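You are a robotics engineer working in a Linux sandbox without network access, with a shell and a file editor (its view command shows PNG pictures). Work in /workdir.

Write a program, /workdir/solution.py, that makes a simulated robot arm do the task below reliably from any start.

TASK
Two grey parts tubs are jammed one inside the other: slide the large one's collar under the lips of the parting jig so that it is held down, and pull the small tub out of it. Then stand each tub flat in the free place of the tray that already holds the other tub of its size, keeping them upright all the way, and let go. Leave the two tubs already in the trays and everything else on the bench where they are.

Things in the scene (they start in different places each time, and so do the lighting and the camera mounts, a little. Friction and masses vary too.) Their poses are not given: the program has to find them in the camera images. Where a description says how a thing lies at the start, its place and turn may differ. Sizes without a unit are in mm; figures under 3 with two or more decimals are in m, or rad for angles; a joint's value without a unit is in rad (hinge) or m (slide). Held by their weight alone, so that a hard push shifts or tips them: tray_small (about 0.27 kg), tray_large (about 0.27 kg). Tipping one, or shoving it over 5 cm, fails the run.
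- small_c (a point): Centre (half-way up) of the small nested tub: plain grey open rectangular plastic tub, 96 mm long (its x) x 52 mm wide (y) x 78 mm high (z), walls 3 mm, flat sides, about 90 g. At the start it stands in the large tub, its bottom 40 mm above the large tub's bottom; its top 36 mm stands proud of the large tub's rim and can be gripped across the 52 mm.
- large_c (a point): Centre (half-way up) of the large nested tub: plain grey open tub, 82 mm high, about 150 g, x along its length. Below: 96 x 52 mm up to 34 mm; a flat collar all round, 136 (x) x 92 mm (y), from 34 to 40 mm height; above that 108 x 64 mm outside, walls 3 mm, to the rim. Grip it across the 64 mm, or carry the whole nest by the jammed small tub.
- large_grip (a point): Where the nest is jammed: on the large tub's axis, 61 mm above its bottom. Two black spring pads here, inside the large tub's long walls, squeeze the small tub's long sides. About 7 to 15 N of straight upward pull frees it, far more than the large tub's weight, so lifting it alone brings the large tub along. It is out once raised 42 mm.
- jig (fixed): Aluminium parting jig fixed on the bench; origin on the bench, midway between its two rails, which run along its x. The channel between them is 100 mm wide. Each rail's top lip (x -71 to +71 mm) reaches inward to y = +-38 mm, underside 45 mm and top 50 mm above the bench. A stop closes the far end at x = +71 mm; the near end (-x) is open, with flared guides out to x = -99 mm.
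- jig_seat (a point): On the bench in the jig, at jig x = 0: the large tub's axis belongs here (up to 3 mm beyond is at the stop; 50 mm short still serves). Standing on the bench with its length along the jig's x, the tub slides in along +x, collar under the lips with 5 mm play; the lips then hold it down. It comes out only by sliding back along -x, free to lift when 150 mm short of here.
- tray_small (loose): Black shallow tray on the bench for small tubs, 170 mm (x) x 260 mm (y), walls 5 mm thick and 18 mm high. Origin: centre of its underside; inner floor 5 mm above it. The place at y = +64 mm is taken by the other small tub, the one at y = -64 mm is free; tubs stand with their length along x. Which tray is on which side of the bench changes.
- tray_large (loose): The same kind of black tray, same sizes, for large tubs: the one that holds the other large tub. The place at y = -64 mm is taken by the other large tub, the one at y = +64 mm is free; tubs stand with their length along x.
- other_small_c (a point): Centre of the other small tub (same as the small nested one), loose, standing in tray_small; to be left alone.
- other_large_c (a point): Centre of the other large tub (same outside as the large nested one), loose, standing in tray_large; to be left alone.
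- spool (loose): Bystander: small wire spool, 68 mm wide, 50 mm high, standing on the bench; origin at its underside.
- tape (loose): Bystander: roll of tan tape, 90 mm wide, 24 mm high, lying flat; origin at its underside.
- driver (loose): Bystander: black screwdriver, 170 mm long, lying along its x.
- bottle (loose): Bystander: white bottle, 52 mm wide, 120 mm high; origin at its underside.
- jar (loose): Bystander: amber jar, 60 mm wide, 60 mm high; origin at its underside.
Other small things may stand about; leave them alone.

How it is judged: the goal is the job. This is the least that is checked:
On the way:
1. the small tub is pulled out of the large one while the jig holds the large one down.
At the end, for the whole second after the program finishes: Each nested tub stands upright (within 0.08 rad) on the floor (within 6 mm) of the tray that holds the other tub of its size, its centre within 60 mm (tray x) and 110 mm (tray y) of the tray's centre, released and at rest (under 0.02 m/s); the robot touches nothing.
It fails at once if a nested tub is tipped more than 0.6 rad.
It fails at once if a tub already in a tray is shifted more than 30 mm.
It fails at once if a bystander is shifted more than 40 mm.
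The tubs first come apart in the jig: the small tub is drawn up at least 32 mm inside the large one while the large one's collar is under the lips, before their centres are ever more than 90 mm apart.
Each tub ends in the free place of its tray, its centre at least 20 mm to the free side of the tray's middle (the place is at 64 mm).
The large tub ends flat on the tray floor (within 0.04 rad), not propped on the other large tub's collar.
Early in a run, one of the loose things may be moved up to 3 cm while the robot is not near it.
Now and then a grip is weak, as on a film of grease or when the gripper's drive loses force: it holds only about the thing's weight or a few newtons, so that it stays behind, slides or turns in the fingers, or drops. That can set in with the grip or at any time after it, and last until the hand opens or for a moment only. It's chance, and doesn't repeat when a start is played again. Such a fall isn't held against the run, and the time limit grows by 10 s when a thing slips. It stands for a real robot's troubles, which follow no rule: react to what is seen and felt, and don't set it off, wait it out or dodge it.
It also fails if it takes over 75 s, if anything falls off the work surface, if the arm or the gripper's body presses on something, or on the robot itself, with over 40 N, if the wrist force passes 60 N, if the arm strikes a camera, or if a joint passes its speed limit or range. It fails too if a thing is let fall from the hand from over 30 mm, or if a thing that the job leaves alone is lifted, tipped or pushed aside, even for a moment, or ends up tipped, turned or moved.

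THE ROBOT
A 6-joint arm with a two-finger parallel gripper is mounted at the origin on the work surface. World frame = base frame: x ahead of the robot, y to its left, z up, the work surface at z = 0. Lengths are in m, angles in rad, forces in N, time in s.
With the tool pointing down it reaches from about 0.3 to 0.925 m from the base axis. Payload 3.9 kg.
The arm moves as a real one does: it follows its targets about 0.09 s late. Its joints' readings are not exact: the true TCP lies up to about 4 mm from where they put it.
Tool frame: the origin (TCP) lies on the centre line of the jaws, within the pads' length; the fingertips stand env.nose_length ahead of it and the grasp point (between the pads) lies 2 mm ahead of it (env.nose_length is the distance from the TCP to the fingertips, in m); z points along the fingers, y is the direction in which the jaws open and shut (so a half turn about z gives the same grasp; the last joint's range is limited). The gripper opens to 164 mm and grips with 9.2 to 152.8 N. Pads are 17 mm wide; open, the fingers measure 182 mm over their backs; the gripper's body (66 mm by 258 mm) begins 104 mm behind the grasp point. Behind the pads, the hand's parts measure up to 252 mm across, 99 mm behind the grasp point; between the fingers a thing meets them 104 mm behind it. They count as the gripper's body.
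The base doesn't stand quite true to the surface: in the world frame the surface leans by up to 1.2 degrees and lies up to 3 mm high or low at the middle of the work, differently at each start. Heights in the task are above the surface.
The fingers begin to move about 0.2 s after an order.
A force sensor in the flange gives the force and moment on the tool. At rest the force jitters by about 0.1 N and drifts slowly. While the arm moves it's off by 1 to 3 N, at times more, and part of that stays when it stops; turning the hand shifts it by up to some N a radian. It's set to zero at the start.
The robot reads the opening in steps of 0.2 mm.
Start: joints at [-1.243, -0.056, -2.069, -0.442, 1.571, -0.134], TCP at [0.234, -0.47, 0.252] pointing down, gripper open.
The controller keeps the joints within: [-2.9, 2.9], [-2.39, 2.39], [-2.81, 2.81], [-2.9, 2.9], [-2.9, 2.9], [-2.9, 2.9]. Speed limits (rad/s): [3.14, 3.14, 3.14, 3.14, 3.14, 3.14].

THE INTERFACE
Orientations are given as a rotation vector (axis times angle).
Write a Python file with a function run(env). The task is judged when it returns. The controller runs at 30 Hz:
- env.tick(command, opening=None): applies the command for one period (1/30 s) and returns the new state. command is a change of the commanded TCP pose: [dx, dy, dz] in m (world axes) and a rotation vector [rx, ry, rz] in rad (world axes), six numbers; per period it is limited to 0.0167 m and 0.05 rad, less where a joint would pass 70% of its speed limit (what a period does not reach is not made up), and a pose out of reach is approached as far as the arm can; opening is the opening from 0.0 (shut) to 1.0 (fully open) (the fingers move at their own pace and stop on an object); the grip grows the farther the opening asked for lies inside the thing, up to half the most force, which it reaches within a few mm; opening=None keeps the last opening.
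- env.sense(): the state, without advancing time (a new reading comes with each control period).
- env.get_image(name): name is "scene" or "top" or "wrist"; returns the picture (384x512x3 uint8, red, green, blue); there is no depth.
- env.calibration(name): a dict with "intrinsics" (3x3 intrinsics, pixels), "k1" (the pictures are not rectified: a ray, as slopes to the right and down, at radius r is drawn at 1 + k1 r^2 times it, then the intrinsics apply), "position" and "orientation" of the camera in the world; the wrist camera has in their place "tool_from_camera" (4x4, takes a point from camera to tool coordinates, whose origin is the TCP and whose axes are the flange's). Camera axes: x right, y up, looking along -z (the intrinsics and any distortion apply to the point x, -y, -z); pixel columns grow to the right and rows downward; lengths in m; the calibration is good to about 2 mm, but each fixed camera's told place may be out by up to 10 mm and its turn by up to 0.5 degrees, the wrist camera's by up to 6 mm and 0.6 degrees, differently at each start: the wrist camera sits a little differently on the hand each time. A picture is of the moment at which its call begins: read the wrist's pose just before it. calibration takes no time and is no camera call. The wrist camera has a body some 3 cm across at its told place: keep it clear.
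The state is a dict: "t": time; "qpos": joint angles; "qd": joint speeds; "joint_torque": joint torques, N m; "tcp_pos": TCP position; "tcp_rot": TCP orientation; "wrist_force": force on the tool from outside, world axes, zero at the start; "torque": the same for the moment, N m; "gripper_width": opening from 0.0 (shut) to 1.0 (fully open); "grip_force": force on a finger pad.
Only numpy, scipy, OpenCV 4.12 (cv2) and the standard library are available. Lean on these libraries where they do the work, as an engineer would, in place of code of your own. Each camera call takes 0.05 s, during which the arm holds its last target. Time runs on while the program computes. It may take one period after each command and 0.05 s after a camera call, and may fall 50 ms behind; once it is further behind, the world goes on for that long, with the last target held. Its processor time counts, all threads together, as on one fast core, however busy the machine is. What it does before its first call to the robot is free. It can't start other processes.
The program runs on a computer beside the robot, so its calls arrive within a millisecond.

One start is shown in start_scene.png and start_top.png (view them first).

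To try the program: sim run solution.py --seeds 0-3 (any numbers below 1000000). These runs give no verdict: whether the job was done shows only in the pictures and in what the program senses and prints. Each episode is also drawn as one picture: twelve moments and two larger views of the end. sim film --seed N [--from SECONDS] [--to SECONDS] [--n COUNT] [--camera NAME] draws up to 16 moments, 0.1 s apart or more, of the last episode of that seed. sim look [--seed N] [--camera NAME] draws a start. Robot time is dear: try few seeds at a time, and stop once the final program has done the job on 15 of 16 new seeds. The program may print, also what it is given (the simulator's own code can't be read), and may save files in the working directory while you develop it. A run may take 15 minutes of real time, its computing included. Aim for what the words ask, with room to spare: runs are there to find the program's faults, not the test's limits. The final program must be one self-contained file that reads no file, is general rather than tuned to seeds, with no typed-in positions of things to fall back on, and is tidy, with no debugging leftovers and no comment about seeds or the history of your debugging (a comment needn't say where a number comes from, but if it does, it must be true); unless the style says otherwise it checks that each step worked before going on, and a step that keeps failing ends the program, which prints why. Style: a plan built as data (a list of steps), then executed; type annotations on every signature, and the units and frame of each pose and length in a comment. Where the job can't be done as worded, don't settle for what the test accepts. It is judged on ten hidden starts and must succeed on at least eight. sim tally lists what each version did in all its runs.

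View /workdir/start_scene.png

View /workdir/start_top.png

```bash
cd /workdir; ls -la; sim --help; nproc; python3 -c "import cv2,scipy,numpy,sys;print(cv2.__version__,scipy.__version__,numpy.__version__,sys.version)"
```

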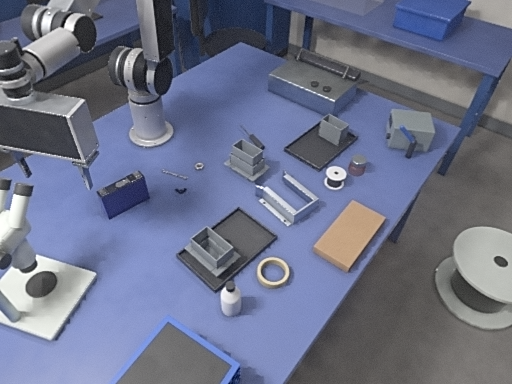

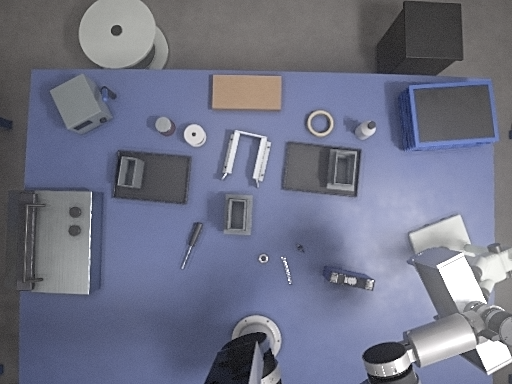

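```text
total 588
drwxr-xr-x  3 agent agent   4096 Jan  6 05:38 .
drwxr-xr-x 23 root  root    4096 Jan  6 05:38 ..
drwxr-xr-x  2 agent agent   4096 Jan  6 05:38 pics
-rw-r--r--  1 agent agent 305244 Jan  1  1970 start_scene.png
-rw-r--r--  1 agent agent 280705 Jan  1  1970 start_top.png
usage: sim [-h] {run,look,film,tally} ...

positional arguments:
  {run,look,film,tally}

options:
  -h, --help            show this help message and exit
4
4.12.0 1.16.1 2.3.5 3.13.15 (main, Aug  5 2026, 12:25:43) [GCC 15.3.0]
```

```bash
cd /workdir; for c in run look film tally; do sim $c --help; done; ls pics; for s in 1 2 3 4 5 6; do sim look --seed $s --camera top; done; sim look --seed 1 --camera wrist; ls pics
```

```text
usage: sim run [-h] [--seeds SEEDS] [--film] program

positional arguments:
  program

options:
  -h, --help     show this help message and exit
  --seeds SEEDS
  --film
usage: sim look [-h] [--seed SEED] [--camera CAMERA]

options:
  -h, --help       show this help message and exit
  --seed SEED
  --camera CAMERA
usage: sim film [-h] [--seed SEED] [--from START] [--to STOP] [--n N]
                [--camera CAMERA]

options:
  -h, --help       show this help message and exit
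  --seed SEED
  --from START
  --to STOP
  --n N
  --camera CAMERA
usage: sim tally [-h] [program]

positional arguments:
  program

options:
  -h, --help  show this help message and exit
picture: /workdir/pics/look_1.png
picture: /workdir/pics/look_2.png
picture: /workdir/pics/look_3.png
picture: /workdir/pics/look_4.png
picture: /workdir/pics/look_5.png
picture: /workdir/pics/look_6.png
picture: /workdir/pics/look_7.png
look_1.png
look_2.png
look_3.png
look_4.png
look_5.png
look_6.png
look_7.png
```

```bash
cd /workdir; python3 -c "
import cv2,numpy as np
I=[cv2.imread(f'pics/look_{i}.png') for i in range(1,8)]
print([i.shape for i in I])
cv2.imwrite('m.png',np.vstack([np.hstack(I[:3]),np.hstack(I[3:6])]))"
```

View /workdir/m.png

View /workdir/pics/look_7.png

```text
[(384, 512, 3), (384, 512, 3), (384, 512, 3), (384, 512, 3), (384, 512, 3), (384, 512, 3), (384, 512, 3)]
```

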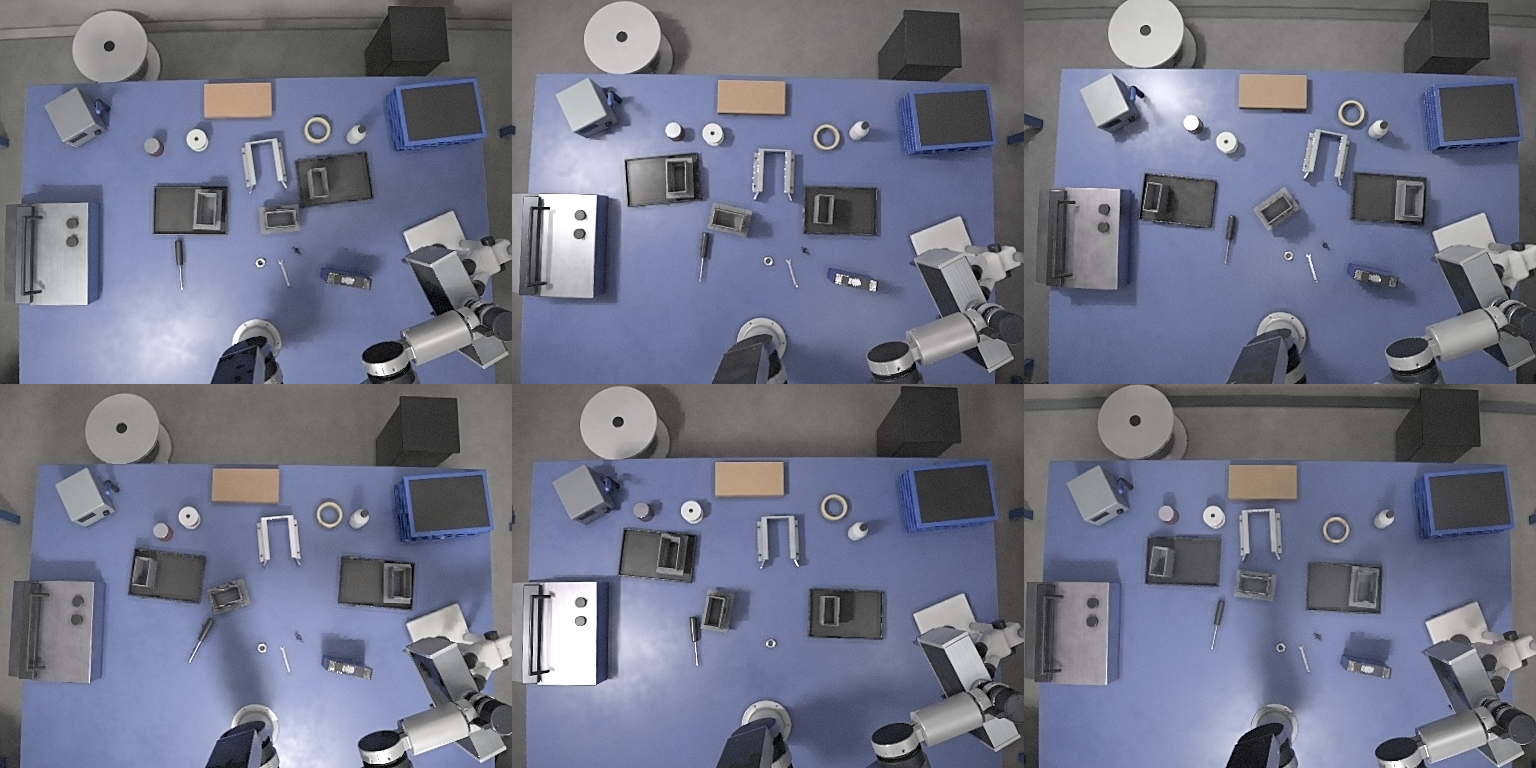

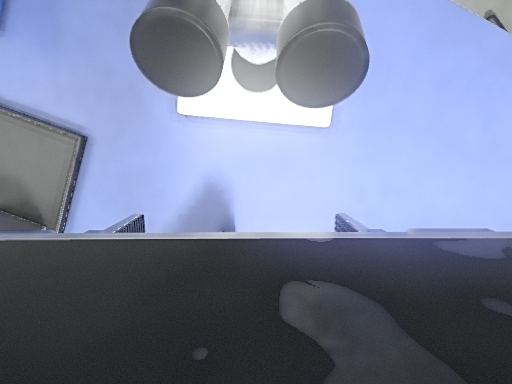

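```bash
cd /workdir; mkdir -p d; cat > p0.py <<'E'
import numpy as np, pickle, time
def run(env):
    np.set_printoptions(precision=4,suppress=True)
    s=env.sense(); print(s, env.nose_length, [a for a in dir(env) if a[0]!='_'])
    D={}
    for n in ('scene','top','wrist'):
        c=env.calibration(n); print(n,c); D[n]=(c,env.get_image(n))
    pickle.dump(D,open('d/p0.pkl','wb'))
E
sim run p0.py --seeds 1
```

```text
seed 1: ran (1.45 s)
  peaks (forces smoothed over 0.04 s; joint_speed as a share of its limit): {'wrist_N': 0.03, 'joint_speed': 0.0}
  printed:
    {'t': 0.0, 'qpos': array([-1.2432, -0.056 , -2.069 , -0.4414,  1.5708, -0.1342]), 'qd': array([-0.0005,  0.0004, -0.0022, -0.0007,  0.003 ,  0.0025]), 'joint_torque': array([  0.4094, -26.7033,  33.2423,  -7.8085,   0.0478,   0.0041]), 'tcp_pos': array([ 0.2339, -0.4699,  0.2522]), 'tcp_rot': array([-2.6704,  1.6538,  0.001 ]), 'wrist_force': array([0., 0., 0.]), 'torque': array([0.0047, 0.0031, 0.0018]), 'grip_force': 0.0, 'gripper_width': 0.9996281848104351} 0.014 ['MotionError', 'calibration', 'get_image', 'nose_length', 'sense', 'tick']
    scene {'intrinsics': array([[391.3655,   0.    , 254.2889],
           [  0.    , 391.3655, 185.5624],
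           [  0.    ,   0.    ,   1.    ]]), 'k1': -0.005758341804898993, 'position': array([ 1.0709, -0.739 ,  0.9689]), 'orientation': array([0.7621, 0.2614, 0.6063])}
    top {'intrinsics': array([[348.6037,   0.    , 260.0769],
           [  0.    , 348.6037, 190.7629],
           [  0.    ,   0.    ,   1.    ]]), 'k1': -0.05458043946934964, 'position': array([ 0.4483, -0.0134,  1.2344]), 'orientation': array([ 0.0484, -0.0458, -1.5907])}
    wrist {'intrinsics': array([[277.545 ,   0.    , 250.7882],
           [  0.    , 277.545 , 194.4005],
           [  0.    ,   0.    ,   1.    ]]), 'k1': 0.015494402022113253, 'tool_from_camera': array([[-0.0005,  0.981 ,  0.1938,  0.0675],
           [ 1.    ,  0.0004,  0.0002,  0.0056],
           [ 0.0001,  0.1938, -0.981 , -0.2195],
           [ 0.    ,  0.    ,  0.    ,  1.    ]])}
1 run
```

```bash
cd /workdir; for s in $(seq 10 39); do f=$(sim look --seed $s --camera top | awk '{print $2}'); cp $f d/top_$s.png; done; python3 -c "
import cv2,numpy as np
I=[cv2.imread(f'd/top_{i}.png')[80:290,100:410] for i in range(10,40)]
cv2.imwrite('m.png',np.vstack([np.hstack(I[i:i+5]) for i in range(0,30,5)]))"
```

View /workdir/m.png

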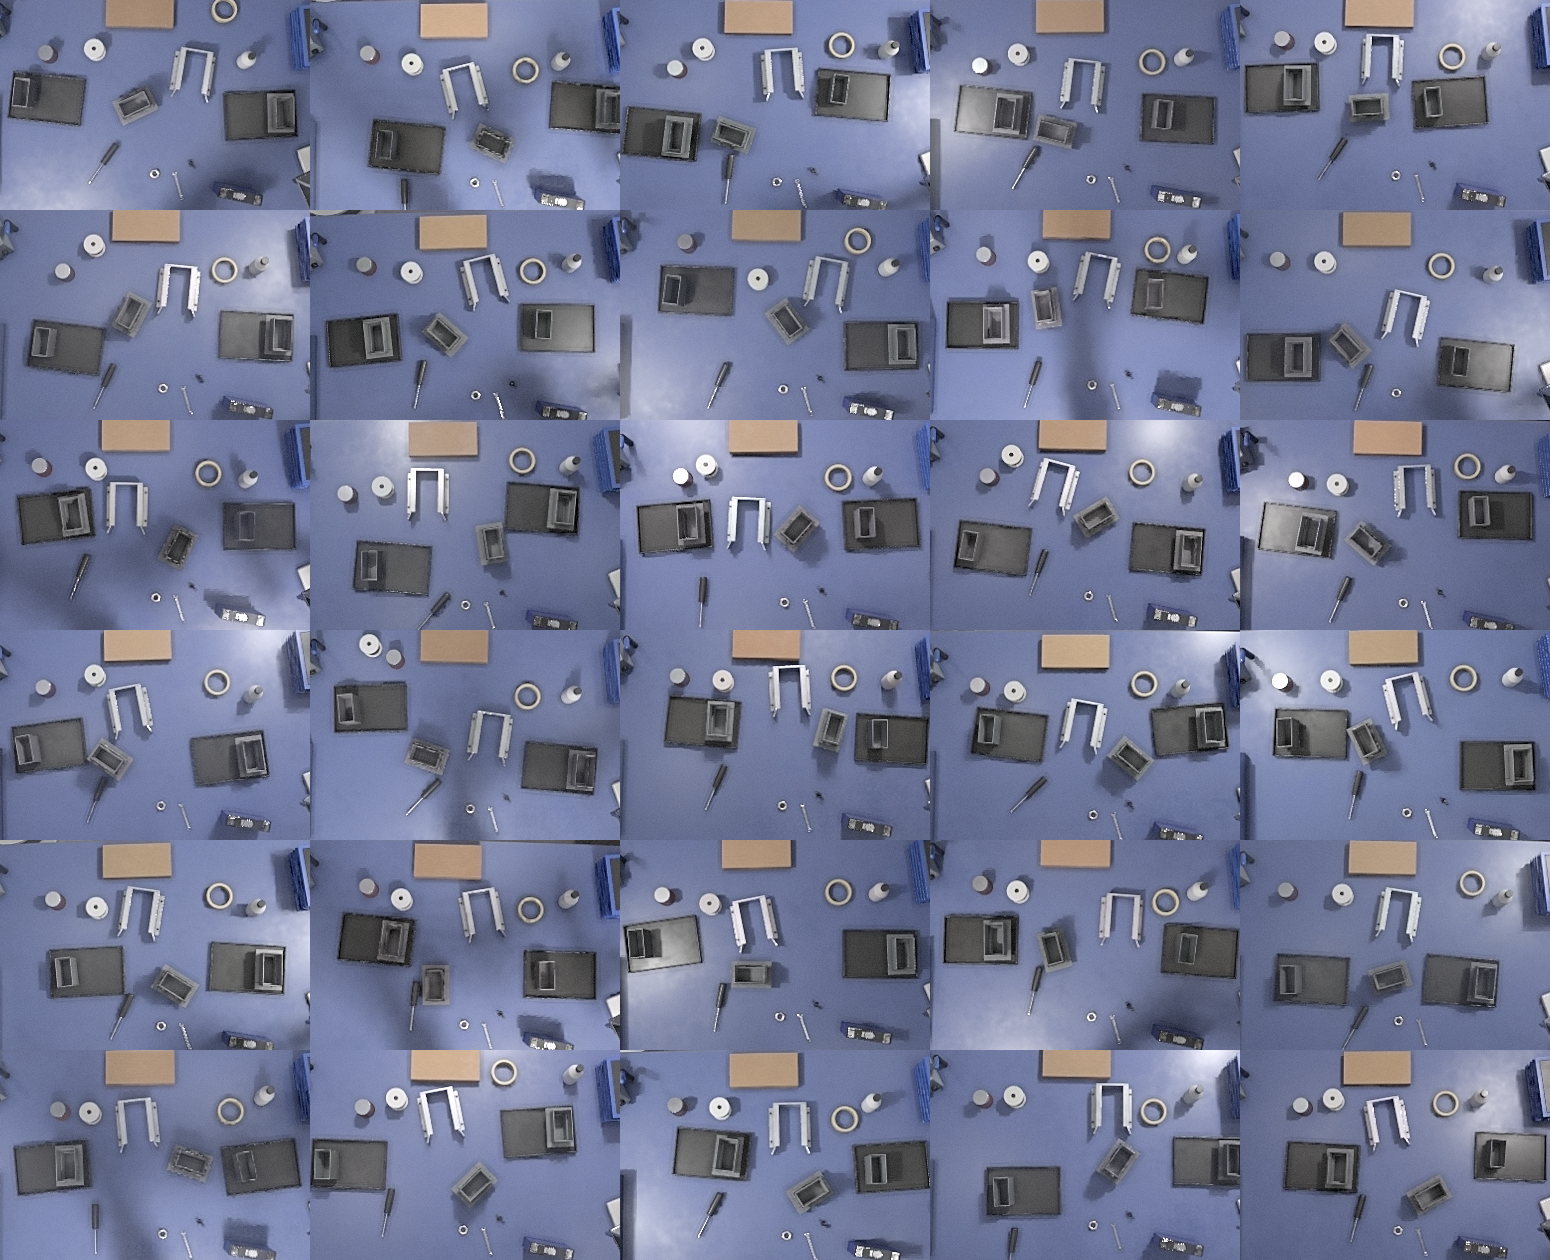

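```bash
cd /workdir; cat > t1.py <<'E'
import cv2,numpy as np,pickle,time
from scipy.spatial.transform import Rotation as Rot
c=pickle.load(open('d/p0.pkl','rb'))['top'][0]
R=Rot.from_rotvec(c['orientation']).as_matrix();K=c['intrinsics']
def proj(P):
    q=(P-c['position'])@R; u=np.stack([q[...,0],-q[...,1]],-1)/-q[...,2:]
    u=u*(1+c['k1']*(u**2).sum(-1,keepdims=True)); return u*K[0,0]+K[:2,2]
X,Y=np.meshgrid(np.arange(.85,.15,-.004),np.arange(.62,-.62,-.004),indexing='ij')
uv=proj(np.stack([X,Y,X*0+.03],-1)).astype('f4')
O=[]
for i in range(10,40):
    im=cv2.imread(f'd/top_{i}.png').astype('f4')
    o=cv2.remap(im,uv,None,cv2.INTER_LINEAR)
    b=(o[...,0]-o[...,2])/np.sqrt(o.mean(-1)+5)
    O.append(np.clip(b/np.median(b)*200,0,255))
cv2.imwrite('m.png',np.vstack([np.hstack(O[i:i+5]) for i in range(0,30,5)]))
E
python3 t1.py
```

View /workdir/m.png

```text
[ WARN:0@0.542] global loadsave.cpp:1063 imwrite_ Unsupported depth image for selected encoder is fallbacked to CV_8U.
```

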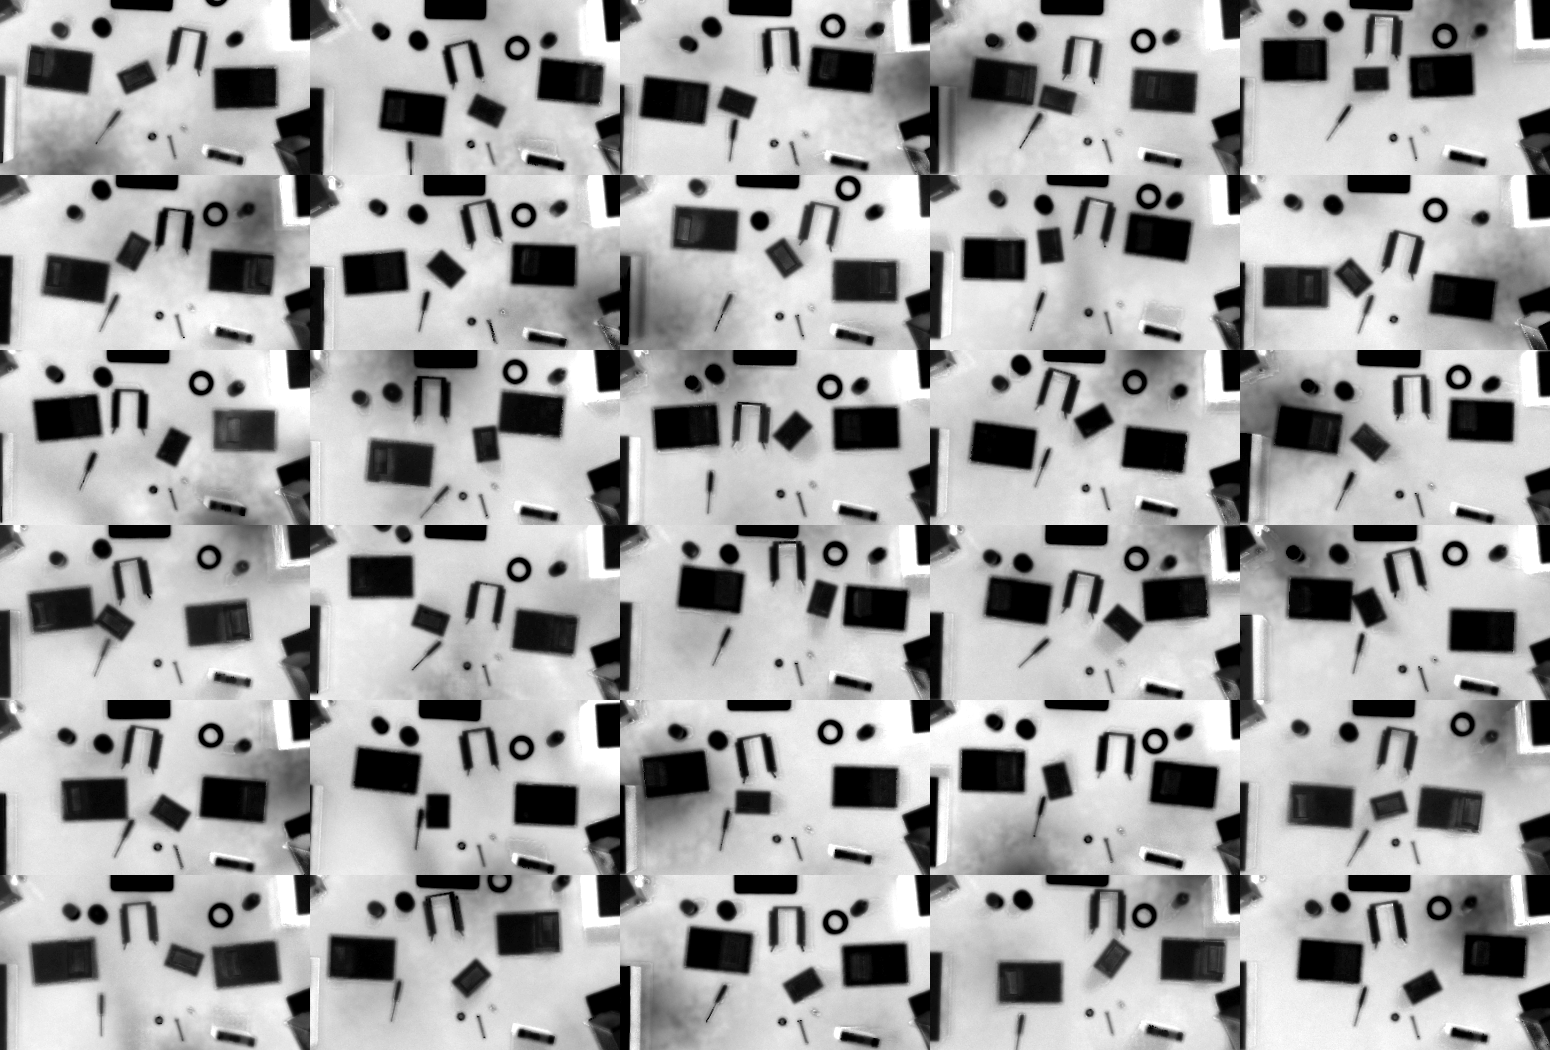

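```bash
cd /workdir; cat > p1.py <<'E'
import cv2,numpy as np,pickle,time,os
from scipy.spatial.transform import Rotation as Rot
cv2.setNumThreads(1)
C=.005
def coarse(im,c):
    R=Rot.from_rotvec(c['orientation']).as_matrix();K=c['intrinsics']
    X,Y=np.meshgrid(np.arange(.15,.9,C),np.arange(-.65,.65,C),indexing='ij')
    q=(np.stack([X,Y,X*0+.03],-1)-c['position'])@R; u=np.stack([q[...,0],-q[...,1]],-1)/-q[...,2:]
    u=u*(1+c['k1']*(u**2).sum(-1,keepdims=True)); uv=(u*K[0,0]+K[:2,2]).astype('f4')
    o=cv2.remap(im.astype('f4'),uv,None,cv2.INTER_LINEAR)
    b=(o[...,2]-o[...,0])/np.sqrt(o.mean(-1)+5); g=np.clip(1-b/np.median(b),0,1).astype('f4')
    def match(g,rects,half,angs):
        best=None
        n=int(half/C); a,b=np.meshgrid(np.arange(-n,n+1)*C,np.arange(-n,n+1)*C,indexing='ij')
        S=[]
        for t in angs:
            x=a*np.cos(t)+b*np.sin(t);y=-a*np.sin(t)+b*np.cos(t)
            ins=np.zeros_like(x,bool);near=ins.copy()
            for x0,x1,y0,y1 in rects:
                d=np.maximum(np.maximum(x0-x,x-x1),np.maximum(y0-y,y-y1)); ins|=d<0; near|=d<.02
            ring=near&~ins
            S.append(cv2.filter2D(g,-1,(ins/ins.sum()-ring/ring.sum()).astype('f4')))
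        return np.array(S)
    def peak(S,angs):
        k,i,j=np.unravel_index(S.argmax(),S.shape); return np.array([X[i,j],Y[i,j],angs[k],S.max()])
    A=np.radians(np.arange(-32,33,4))
    S=match(g,[(-.085,.085,-.13,.13)],.18,A); t1=peak(S,A); S[:,np.hypot(X-t1[0],Y-t1[1])<.17]=-1; t2=peak(S,A)
    free=(np.hypot(X-t1[0],Y-t1[1])>.12)&(np.hypot(X-t2[0],Y-t2[1])>.12)
    S=match(g,[(-.075,.075,.038,.072),(-.075,.075,-.072,-.038),(.071,.081,-.06,.06)],.14,A); j=peak(S*free,A)
    A=np.radians(np.arange(-90,90,6))
    S=match(g,[(-.068,.068,-.046,.046)],.11,A); n=peak(S*free*(np.hypot(X-j[0],Y-j[1])>.1),A)
    return t1,t2,j,n
def down(yaw): return Rot.from_euler('z',yaw)*Rot.from_euler('x',np.pi)
def run(env):
    np.set_printoptions(precision=4,suppress=True)
    D={'views':[],'log':[]}
    for n in ('scene','top','wrist'): D[n]=(env.calibration(n),env.get_image(n))
    t1,t2,j,n=D['coarse']=coarse(D['top'][1],D['top'][0]); s=env.sense(); print(D['coarse'],s['t'])
    cmd=[s['tcp_pos'].copy(),Rot.from_rotvec(s['tcp_rot'])]
    def yawof(R): x=R.apply([1,0,0]); return np.arctan2(x[1],x[0])
    Y=[yawof(cmd[1])]
    def move(p,yaw,v=.35,w=1.2):
        p0=cmd[0].copy();y0=Y[0];p=np.array(p)
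        N=int(max(np.linalg.norm(p-p0)/v,abs(yaw-y0)/w,.3)*30*1.25)+1
        r=np.minimum(np.minimum(np.arange(N)+.5,N-.5-np.arange(N))/(.2*N),1);U=np.cumsum(r)/r.sum()
        for u in U:
            q=p0+(p-p0)*u;R=down(y0+(yaw-y0)*u)
            s=env.tick(np.r_[q-cmd[0],(R*cmd[1].inv()).as_rotvec()]);cmd[0]=q;cmd[1]=R;D['log'].append((s,q))
        Y[0]=yaw
        for k in range(9):
            s=env.tick(np.zeros(6));D['log'].append((s,q))
        print(round(s['t'],2),(s['tcp_pos']-p)*1e3,(Rot.from_rotvec(s['tcp_rot'])*R.inv()).as_rotvec(),s['qpos'],s['wrist_force'])
    def shot(tag):
        s=env.sense();D['views'].append((tag,s,env.get_image('wrist')))
    def look(tag,o,yaw,z,back=.07):
        move([o[0]-back*np.cos(yaw),o[1]-back*np.sin(yaw),z],yaw);shot(tag)
    move([.33,-.36,.28],-.8)
    tr=sorted([t1,t2],key=lambda t:t[1])
    look('t',tr[0],0,.2,.1)
    look('j',j,-1.4,.17);look('j',j,0,.17,.09);look('j',j,1.4,.17)
    look('t',tr[1],0,.2,.1)
    look('n',n,n[2],.19,.04)
    pickle.dump(D,open(f'd/s{len([f for f in os.listdir("d") if f.startswith("s")])}_{int(j[0]*1e3)}_{int(n[1]*1e3)}.pkl','wb'))
if __name__=='__main__':
    c=pickle.load(open('d/p0.pkl','rb'))['top'][0]
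    np.set_printoptions(precision=2,suppress=True)
    for i in range(10,40):
        t=time.time();r=coarse(cv2.imread(f'd/top_{i}.png')[...,::-1],c);print(i,*r,round(time.time()-t,2))
E
python3 p1.py
```

```text
10 [0.9  0.06 0.   0.89] [ 0.5  -0.36  0.    0.8 ] [ 0.66 -0.13 -0.21  0.63] [ 0.54  0.08 -1.15  0.67] 0.17
11 [ 0.4   0.21 -0.14  0.81] [ 0.53 -0.42 -0.07  0.79] [0.6  0.01 0.21 0.69] [ 0.41 -0.08  1.15  0.71] 0.16
12 [ 0.45  0.41 -0.14  0.78] [ 0.57 -0.26 -0.14  0.76] [ 0.66 -0.02  0.07  0.67] [0.44 0.16 1.26 0.71] 0.16
13 [ 0.49 -0.31 -0.07  0.74] [0.87 0.05 0.   0.66] [ 0.62  0.02 -0.14  0.61] [0.46 0.11 1.36 0.6 ] 0.16
14 [0.9  0.06 0.   0.79] [ 0.55 -0.18  0.07  0.76] [ 0.71  0.05 -0.07  0.57] [ 0.54  0.1  -1.57  0.7 ] 0.18
15 [ 0.44  0.32 -0.14  0.73] [ 0.46 -0.34 -0.07  0.66] [ 0.64 -0.07 -0.07  0.65] [ 0.55  0.09 -0.52  0.62] 0.18
16 [0.46 0.36 0.07 0.84] [ 0.49 -0.31  0.    0.75] [ 0.67 -0.06  0.21  0.64] [0.48 0.08 0.84 0.76] 0.16
17 [ 0.43 -0.36  0.    0.73] [ 0.89  0.03 -0.07  0.7 ] [ 0.66 -0.18 -0.21  0.57] [ 0.52 -0.03  0.63  0.63] 0.16
18 [0.52 0.37 0.   0.83] [0.9  0.03 0.   0.78] [ 0.68 -0.04 -0.21  0.61] [0.57 0.14 0.1  0.73] 0.19
19 [ 0.77 -0.65  0.    0.77] [0.41 0.4  0.   0.72] [ 0.54 -0.03 -0.28  0.65] [0.44 0.17 0.73 0.65] 0.16
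20 [0.58 0.35 0.07 0.8 ] [ 0.79 -0.65  0.    0.78] [0.61 0.11 0.   0.72] [ 0.47 -0.07 -0.52  0.74] 0.17
21 [ 0.78 -0.65  0.    0.81] [ 0.6  -0.26 -0.07  0.76] [0.66 0.14 0.   0.53] [ 0.48 -0.08  0.21  0.66] 0.17
22 [ 0.54 -0.36  0.    0.79] [0.55 0.36 0.07 0.74] [ 0.56  0.1  -0.07  0.59] [ 0.53 -0.07 -0.73  0.7 ] 0.16
23 [ 0.46 -0.27 -0.14  0.83] [ 0.47  0.33 -0.14  0.81] [ 0.69  0.11 -0.28  0.64] [ 0.57 -0.03 -1.05  0.75] 0.17
24 [ 0.57 -0.34 -0.07  0.84] [0.87 0.03 0.   0.67] [ 0.67 -0.06  0.    0.66] [0.48 0.1  0.84 0.6 ] 0.15
25 [ 0.46 -0.25  0.07  0.68] [0.52 0.38 0.07 0.66] [0.64 0.1  0.14 0.59] [0.46 0.16 0.94 0.56] 0.15
26 [0.65 0.34 0.   0.81] [ 0.42 -0.32 -0.14  0.72] [ 0.54 -0.08 -0.14  0.63] [0.47 0.14 1.26 0.68] 0.15
27 [ 0.52 -0.4  -0.07  0.81] [ 0.6   0.26 -0.14  0.76] [ 0.7  -0.05  0.    0.6 ] [ 0.56 -0.18 -0.31  0.73] 0.15
28 [ 0.55  0.27 -0.14  0.77] [ 0.56 -0.36  0.07  0.73] [ 0.58  0.01 -0.21  0.65] [ 0.46 -0.15  0.84  0.72] 0.15
29 [ 0.43 -0.34  0.    0.8 ] [ 0.56  0.31 -0.07  0.67] [ 0.67 -0.04  0.21  0.68] [0.52 0.1  0.42 0.64] 0.16
30 [0.46 0.25 0.   0.73] [ 0.46 -0.31 -0.07  0.69] [ 0.66  0.06 -0.14  0.61] [0.41 0.65 0.   0.71] 0.15
31 [ 0.75 -0.65  0.    0.87] [ 0.43 -0.32  0.    0.85] [ 0.66 -0.05  0.14  0.63] [0.41 0.11 0.   0.73] 0.16
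32 [0.9  0.07 0.   0.87] [ 0.51 -0.36  0.    0.82] [0.63 0.08 0.14 0.7 ] [ 0.44  0.09 -1.57  0.7 ] 0.15
33 [0.9  0.04 0.   0.9 ] [0.57 0.37 0.   0.82] [ 0.64 -0.12 -0.07  0.71] [0.25 0.65 0.   0.73] 0.15
34 [ 0.43  0.3  -0.07  0.7 ] [ 0.42 -0.22 -0.07  0.67] [ 0.66 -0.   -0.21  0.58] [ 0.43  0.03 -1.26  0.62] 0.15
35 [ 0.5  -0.36  0.14  0.67] [0.51 0.37 0.07 0.67] [0.66 0.07 0.07 0.56] [ 0.51 -0.11  1.26  0.59] 0.15
36 [ 0.78 -0.65  0.    0.77] [ 0.52  0.42 -0.07  0.72] [0.7  0.09 0.14 0.55] [ 0.44 -0.02 -0.84  0.65] 0.15
37 [ 0.5  -0.4   0.07  0.82] [ 0.55  0.23 -0.14  0.79] [ 0.64 -0.05  0.    0.62] [ 0.41 -0.11 -1.05  0.72] 0.15
38 [0.9  0.03 0.   0.78] [0.42 0.22 0.   0.7 ] [ 0.71 -0.09  0.    0.55] [ 0.52 -0.1  -0.63  0.59] 0.15
39 [ 0.51  0.26 -0.07  0.81] [ 0.79 -0.65  0.    0.76] [0.67 0.04 0.14 0.67] [ 0.41 -0.11 -1.05  0.74] 0.15
```

```bash
cd /workdir; sed -i "s|S.append(cv2.filter2D(g,-1,(ins/ins.sum()-ring/ring.sum()).astype('f4')))|S.append(cv2.filter2D(g,-1,(ins/ins.sum()-ring/ring.sum()).astype('f4'),borderType=cv2.BORDER_CONSTANT)*((np.hypot(X,Y)<.8)\&(X>.28)\&(abs(Y)<.52)))|" p1.py; python3 p1.py | cut -c1-130; sim run p1.py --seeds 12-15
```

```text
10 [ 0.5  -0.36  0.    0.8 ] [ 0.58  0.39 -0.14  0.74] [ 0.66 -0.13 -0.21  0.63] [ 0.54  0.08 -1.15  0.67] 0.18
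11 [ 0.4   0.21 -0.14  0.81] [ 0.53 -0.42 -0.07  0.79] [0.6  0.01 0.21 0.69] [ 0.41 -0.08  1.15  0.71] 0.17
12 [ 0.45  0.41 -0.14  0.78] [ 0.57 -0.26 -0.14  0.76] [ 0.66 -0.02  0.07  0.67] [0.44 0.16 1.26 0.71] 0.17
13 [ 0.49 -0.31 -0.07  0.74] [ 0.53  0.33 -0.14  0.52] [ 0.62  0.02 -0.14  0.61] [0.46 0.11 1.36 0.6 ] 0.18
14 [ 0.55 -0.18  0.07  0.76] [0.61 0.41 0.   0.76] [ 0.71  0.05 -0.07  0.57] [ 0.54  0.1  -1.57  0.7 ] 0.17
15 [ 0.44  0.32 -0.14  0.73] [ 0.46 -0.34 -0.07  0.66] [ 0.64 -0.07 -0.07  0.65] [ 0.55  0.09 -0.52  0.62] 0.18
16 [0.46 0.36 0.07 0.84] [ 0.49 -0.31  0.    0.75] [ 0.67 -0.06  0.21  0.64] [0.48 0.08 0.84 0.76] 0.17
17 [ 0.43 -0.36  0.    0.73] [ 0.64  0.28 -0.07  0.69] [ 0.66 -0.18 -0.21  0.57] [ 0.52 -0.03  0.63  0.63] 0.18
18 [0.52 0.37 0.   0.83] [ 0.61 -0.29 -0.14  0.76] [ 0.68 -0.04 -0.21  0.61] [0.57 0.14 0.1  0.73] 0.21
19 [0.41 0.4  0.   0.72] [ 0.37 -0.27 -0.14  0.66] [ 0.54 -0.03 -0.28  0.65] [0.44 0.17 0.73 0.65] 0.19
20 [0.58 0.35 0.07 0.8 ] [ 0.53 -0.36  0.    0.62] [0.61 0.11 0.   0.72] [ 0.47 -0.07 -0.52  0.74] 0.17
21 [ 0.6  -0.26 -0.07  0.76] [ 0.4   0.26 -0.07  0.68] [0.66 0.14 0.   0.53] [ 0.48 -0.08  0.21  0.66] 0.17
22 [ 0.54 -0.36  0.    0.79] [0.55 0.36 0.07 0.74] [ 0.56  0.1  -0.07  0.59] [ 0.53 -0.07 -0.73  0.7 ] 0.17
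23 [ 0.46 -0.27 -0.14  0.83] [ 0.47  0.33 -0.14  0.81] [ 0.69  0.11 -0.28  0.64] [ 0.57 -0.03 -1.05  0.75] 0.17
24 [ 0.57 -0.34 -0.07  0.84] [ 0.53  0.35 -0.14  0.52] [ 0.67 -0.06  0.    0.66] [0.48 0.1  0.84 0.6 ] 0.17
25 [ 0.46 -0.25  0.07  0.68] [0.52 0.38 0.07 0.66] [0.64 0.1  0.14 0.59] [0.46 0.16 0.94 0.56] 0.17
26 [0.65 0.34 0.   0.81] [ 0.42 -0.32 -0.14  0.72] [ 0.54 -0.08 -0.14  0.63] [0.47 0.14 1.26 0.68] 0.17
27 [ 0.52 -0.4  -0.07  0.81] [ 0.6   0.26 -0.14  0.76] [ 0.7  -0.05  0.    0.6 ] [ 0.56 -0.18 -0.31  0.73] 0.17
28 [ 0.55  0.27 -0.14  0.77] [ 0.56 -0.36  0.07  0.73] [ 0.58  0.01 -0.21  0.65] [ 0.46 -0.15  0.84  0.72] 0.17
29 [ 0.43 -0.34  0.    0.8 ] [ 0.56  0.31 -0.07  0.67] [ 0.67 -0.04  0.21  0.68] [0.52 0.1  0.42 0.64] 0.16
30 [0.46 0.25 0.   0.73] [ 0.46 -0.31 -0.07  0.69] [ 0.66  0.06 -0.14  0.61] [ 0.4  -0.06  1.05  0.69] 0.17
31 [ 0.43 -0.32  0.    0.85] [ 0.57  0.32 -0.14  0.8 ] [ 0.66 -0.05  0.14  0.63] [0.41 0.11 0.   0.73] 0.16
32 [ 0.51 -0.36  0.    0.82] [0.56 0.4  0.14 0.54] [0.63 0.08 0.14 0.7 ] [ 0.44  0.09 -1.57  0.7 ] 0.16
33 [0.57 0.37 0.   0.82] [ 0.52 -0.39 -0.07  0.76] [ 0.64 -0.12 -0.07  0.71] [0.53 0.11 0.31 0.71] 0.16
34 [ 0.43  0.3  -0.07  0.7 ] [ 0.42 -0.22 -0.07  0.67] [ 0.66 -0.   -0.21  0.58] [ 0.43  0.03 -1.26  0.62] 0.17
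35 [ 0.5  -0.36  0.14  0.67] [0.51 0.37 0.07 0.67] [0.66 0.07 0.07 0.56] [ 0.51 -0.11  1.26  0.59] 0.17
36 [ 0.52  0.42 -0.07  0.72] [ 0.62 -0.25  0.07  0.72] [0.7  0.09 0.14 0.55] [ 0.44 -0.02 -0.84  0.65] 0.18
37 [ 0.5  -0.4   0.07  0.82] [ 0.55  0.23 -0.14  0.79] [ 0.64 -0.05  0.    0.62] [ 0.41 -0.11 -1.05  0.72] 0.18
38 [0.42 0.22 0.   0.7 ] [ 0.51 -0.43  0.    0.67] [ 0.71 -0.09  0.    0.55] [ 0.52 -0.1  -0.63  0.59] 0.17
39 [ 0.51  0.26 -0.07  0.81] [ 0.53 -0.4  -0.07  0.66] [0.67 0.04 0.14 0.67] [ 0.41 -0.11 -1.05  0.74] 0.18
seed 12: ran (13.18 s, 0.13 s of it while the program computed)
  peaks (forces smoothed over 0.04 s; joint_speed as a share of its limit): {'wrist_N': 4.98, 'joint_speed': 0.58}
  printed:
    (array([ 0.445 ,  0.385 , -0.0698,  0.8013]), array([ 0.585 , -0.275 , -0.0698,  0.7606]), array([ 0.66  , -0.03  ,  0.0698,  0.6706]), array([0.44  , 0.14  , 1.2566, 0.7199])) 0.2833
    1.12 [-0.1688 -0.344   0.0041] [-0.0002 -0.0004 -0.0007] [-0.974  -0.1772 -2.0882 -0.3406  1.571  -0.1733] [-0.9218 -0.2464 -0.2303]
    2.28 [-0.1013 -0.6031  0.9028] [-0.0007 -0.0014 -0.0005] [-0.6433  0.0904 -2.0877 -0.6089  1.5711 -0.6428] [-0.3463 -0.6122  0.2505]
    4.1 [ 0.2265 -0.4432  0.8018] [-0.0012 -0.0006  0.0003] [-0.0485  0.3302 -1.8783 -0.6384  1.5697  1.3513] [-1.3299  0.6026 -0.0341]
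    5.92 [ 0.3017 -0.2844  0.5589] [-0.0006 -0.001   0.0001] [-0.1761  0.1701 -2.0997 -0.7001  1.5704 -0.1763] [ 0.4799 -0.8373  0.0455]
    7.73 [-0.0265 -0.3481  0.7093] [ 0.0012 -0.0007 -0.0001] [-0.26    0.3426 -1.8599 -0.6321  1.5722 -1.6599] [ 1.264  -0.2877  0.1905]
    10.15 [ 0.2264 -0.6328  0.6141] [ 0.0001 -0.0012 -0.0004] [ 0.703  -0.0041 -2.1888 -0.6148  1.5701  0.7034] [ 0.1759 -0.5842 -0.2479]
    11.83 [ 0.2552 -0.1503  0.9239] [ 0.0009 -0.001   0.0003] [ 0.0727 -0.1847 -2.378  -0.6235  1.5716 -1.1843] [1.4229 0.2481 0.5113]
seed 13: ran (12.96 s, 0.14 s of it while the program computed)
  peaks (forces smoothed over 0.04 s; joint_speed as a share of its limit): {'wrist_N': 5.03, 'joint_speed': 0.57}
  printed:
    (array([ 0.5   , -0.315 , -0.0698,  0.7435]), array([ 0.535 ,  0.33  , -0.1396,  0.5123]), array([ 0.635 ,  0.015 , -0.1396,  0.6151]), array([0.465 , 0.115 , 1.3614, 0.6002])) 0.2917
    1.12 [-0.1423 -0.2467 -0.0551] [-0.0001 -0.0003 -0.0007] [-0.9738 -0.1772 -2.0883 -0.3406  1.571  -0.1731] [-0.1554 -0.3018 -0.1074]
    2.29 [ 0.0013 -0.6756  0.9295] [-0.0014 -0.001  -0.0005] [-0.8062 -0.022  -2.2057 -0.6146  1.5705 -0.8057] [ 1.2861 -2.3439  0.0076]
    4.31 [-0.2216 -0.0017  0.112 ] [-0.0002  0.0001  0.0003] [ 0.0221  0.2893 -1.9397 -0.6581  1.5706  1.4218] [0.8692 0.438  0.3445]
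    6.12 [ 0.1904 -0.0272  0.2145] [-0.0005 -0.0004  0.0001] [-0.1014  0.1157 -2.1669 -0.7123  1.5703 -0.1015] [ 1.0533 -1.2136  0.2985]
    7.94 [-0.128  -0.1234  0.3478] [ 0.0005 -0.0005 -0.0001] [-0.1995  0.2823 -1.9492 -0.661   1.5714 -1.5994] [ 4.4933 -1.5198  0.3303]
    9.82 [ 0.1639 -0.4185  0.2531] [ 0.0004 -0.0005 -0.0004] [ 0.5192  0.0648 -2.1177 -0.6123  1.5709  0.5196] [ 2.0452 -2.4377  0.6672]
    11.61 [0.157  0.0278 0.2894] [0.0001 0.     0.0003] [ 0.0123 -0.1196 -2.3288 -0.6384  1.5709 -1.3493] [ 4.4358 -1.6135 -0.1317]
seed 14: ran (12.98 s, 0.13 s of it while the program computed)
  peaks (forces smoothed over 0.04 s; joint_speed as a share of its limit): {'wrist_N': 4.97, 'joint_speed': 0.58}
  printed:
    (array([0.575 , 0.39  , 0.0698, 0.767 ]), array([ 0.54  , -0.195 ,  0.0698,  0.7646]), array([0.685, 0.045, 0.   , 0.586]), array([ 0.51  ,  0.085 , -1.4661,  0.699 ])) 0.2833
    1.12 [-0.1757 -0.3309  0.1493] [-0.0005 -0.0005 -0.0007] [-0.9739 -0.1775 -2.0882 -0.3406  1.571  -0.1732] [ 0.6391 -0.2769 -0.1443]
    2.28 [ 0.2261 -0.726   0.9756] [-0.0007 -0.0018 -0.0005] [-0.5649 -0.0914 -2.2694 -0.6091  1.5711 -0.5644] [-0.1413  0.0271 -0.2874]
    4.1 [-0.1291 -0.5463  0.2111] [-0.001   0.0002  0.0002] [ 0.0643  0.3973 -1.7777 -0.6039  1.5698  1.4641] [-0.3597  0.5328  0.0328]
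    5.92 [ 0.2613 -0.2715  0.3833] [-0.0007 -0.0008  0.0002] [-0.0426  0.2243 -2.0294 -0.6838  1.5701 -0.0427] [ 0.9975  0.2491 -0.0636]
    7.73 [-0.0332 -0.3743  0.5544] [ 0.0009 -0.0006 -0.0001] [-0.1411  0.3786 -1.806  -0.6143  1.5718 -1.541 ] [-0.0322  0.9895 -0.6802]
    9.75 [ 0.3041 -0.7393  0.4405] [ 0.0002 -0.0009 -0.0004] [ 0.5718  0.215  -1.937  -0.582   1.5705  0.5722] [ 0.2717 -0.0202  0.1   ]
    11.63 [ 0.1595 -0.2209  0.4371] [-0.0015  0.0002  0.0006] [ 0.107   0.0243 -2.1943 -0.6475  1.5693  1.5725] [ 0.1462  0.4362 -0.0145]
seed 15: ran (12.85 s, 0.13 s of it while the program computed)
  peaks (forces smoothed over 0.04 s; joint_speed as a share of its limit): {'wrist_N': 5.02, 'joint_speed': 0.58}
  printed:
    (array([ 0.42  ,  0.325 , -0.1396,  0.7272]), array([ 0.47  , -0.335 ,  0.    ,  0.6622]), array([ 0.635 , -0.065 , -0.0698,  0.6615]), array([ 0.535 ,  0.1   , -0.4189,  0.6135])) 0.2833
    1.12 [-0.1478 -0.2462 -0.0596] [-0.0001 -0.0003 -0.0007] [-0.9738 -0.1772 -2.0883 -0.3406  1.5709 -0.1731] [-0.5891  0.2804 -0.0361]
    2.28 [ 0.0096 -0.6513  0.9411] [-0.0013 -0.001  -0.0005] [-0.8777 -0.0465 -2.2289 -0.6133  1.5707 -0.8772] [-2.6501 -0.5126  0.6736]
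    4.17 [-0.2168  0.0553  0.0846] [-0.0001  0.0001  0.0004] [-0.1064  0.2779 -1.9559 -0.663   1.5707  1.2932] [-0.3745 -0.3722 -0.1138]
    5.98 [ 0.1906 -0.0806  0.2185] [-0.0006 -0.0004  0.0001] [-0.2468  0.1237 -2.1574 -0.7108  1.5703 -0.2469] [-2.5591 -0.4169  0.2397]
    7.8 [-0.1231 -0.0875  0.3507] [ 0.0005 -0.0005 -0.0001] [-0.3227  0.3063 -1.9146 -0.6504  1.5715 -1.7226] [-3.2716 -2.1235  0.909 ]
    10.15 [ 0.0893 -0.3211  0.2538] [ 0.0003 -0.0006 -0.0004] [ 0.6379 -0.1578 -2.3254 -0.5975  1.5707  0.6383] [-2.3827 -0.2058  1.1782]
    11.5 [-0.2929  0.0772  0.2045] [-0.0009 -0.0003  0.0005] [ 0.0922  0.002  -2.2183 -0.6498  1.5699  0.5106] [-1.3484 -0.0647  0.2194]
seed 12 drawn, picture: /workdir/pics/film_5_12.png
seed 13 drawn, picture: /workdir/pics/film_5_13.png
seed 14 drawn, picture: /workdir/pics/film_5_14.png
seed 15 drawn, picture: /workdir/pics/film_5_15.png
4 run
```

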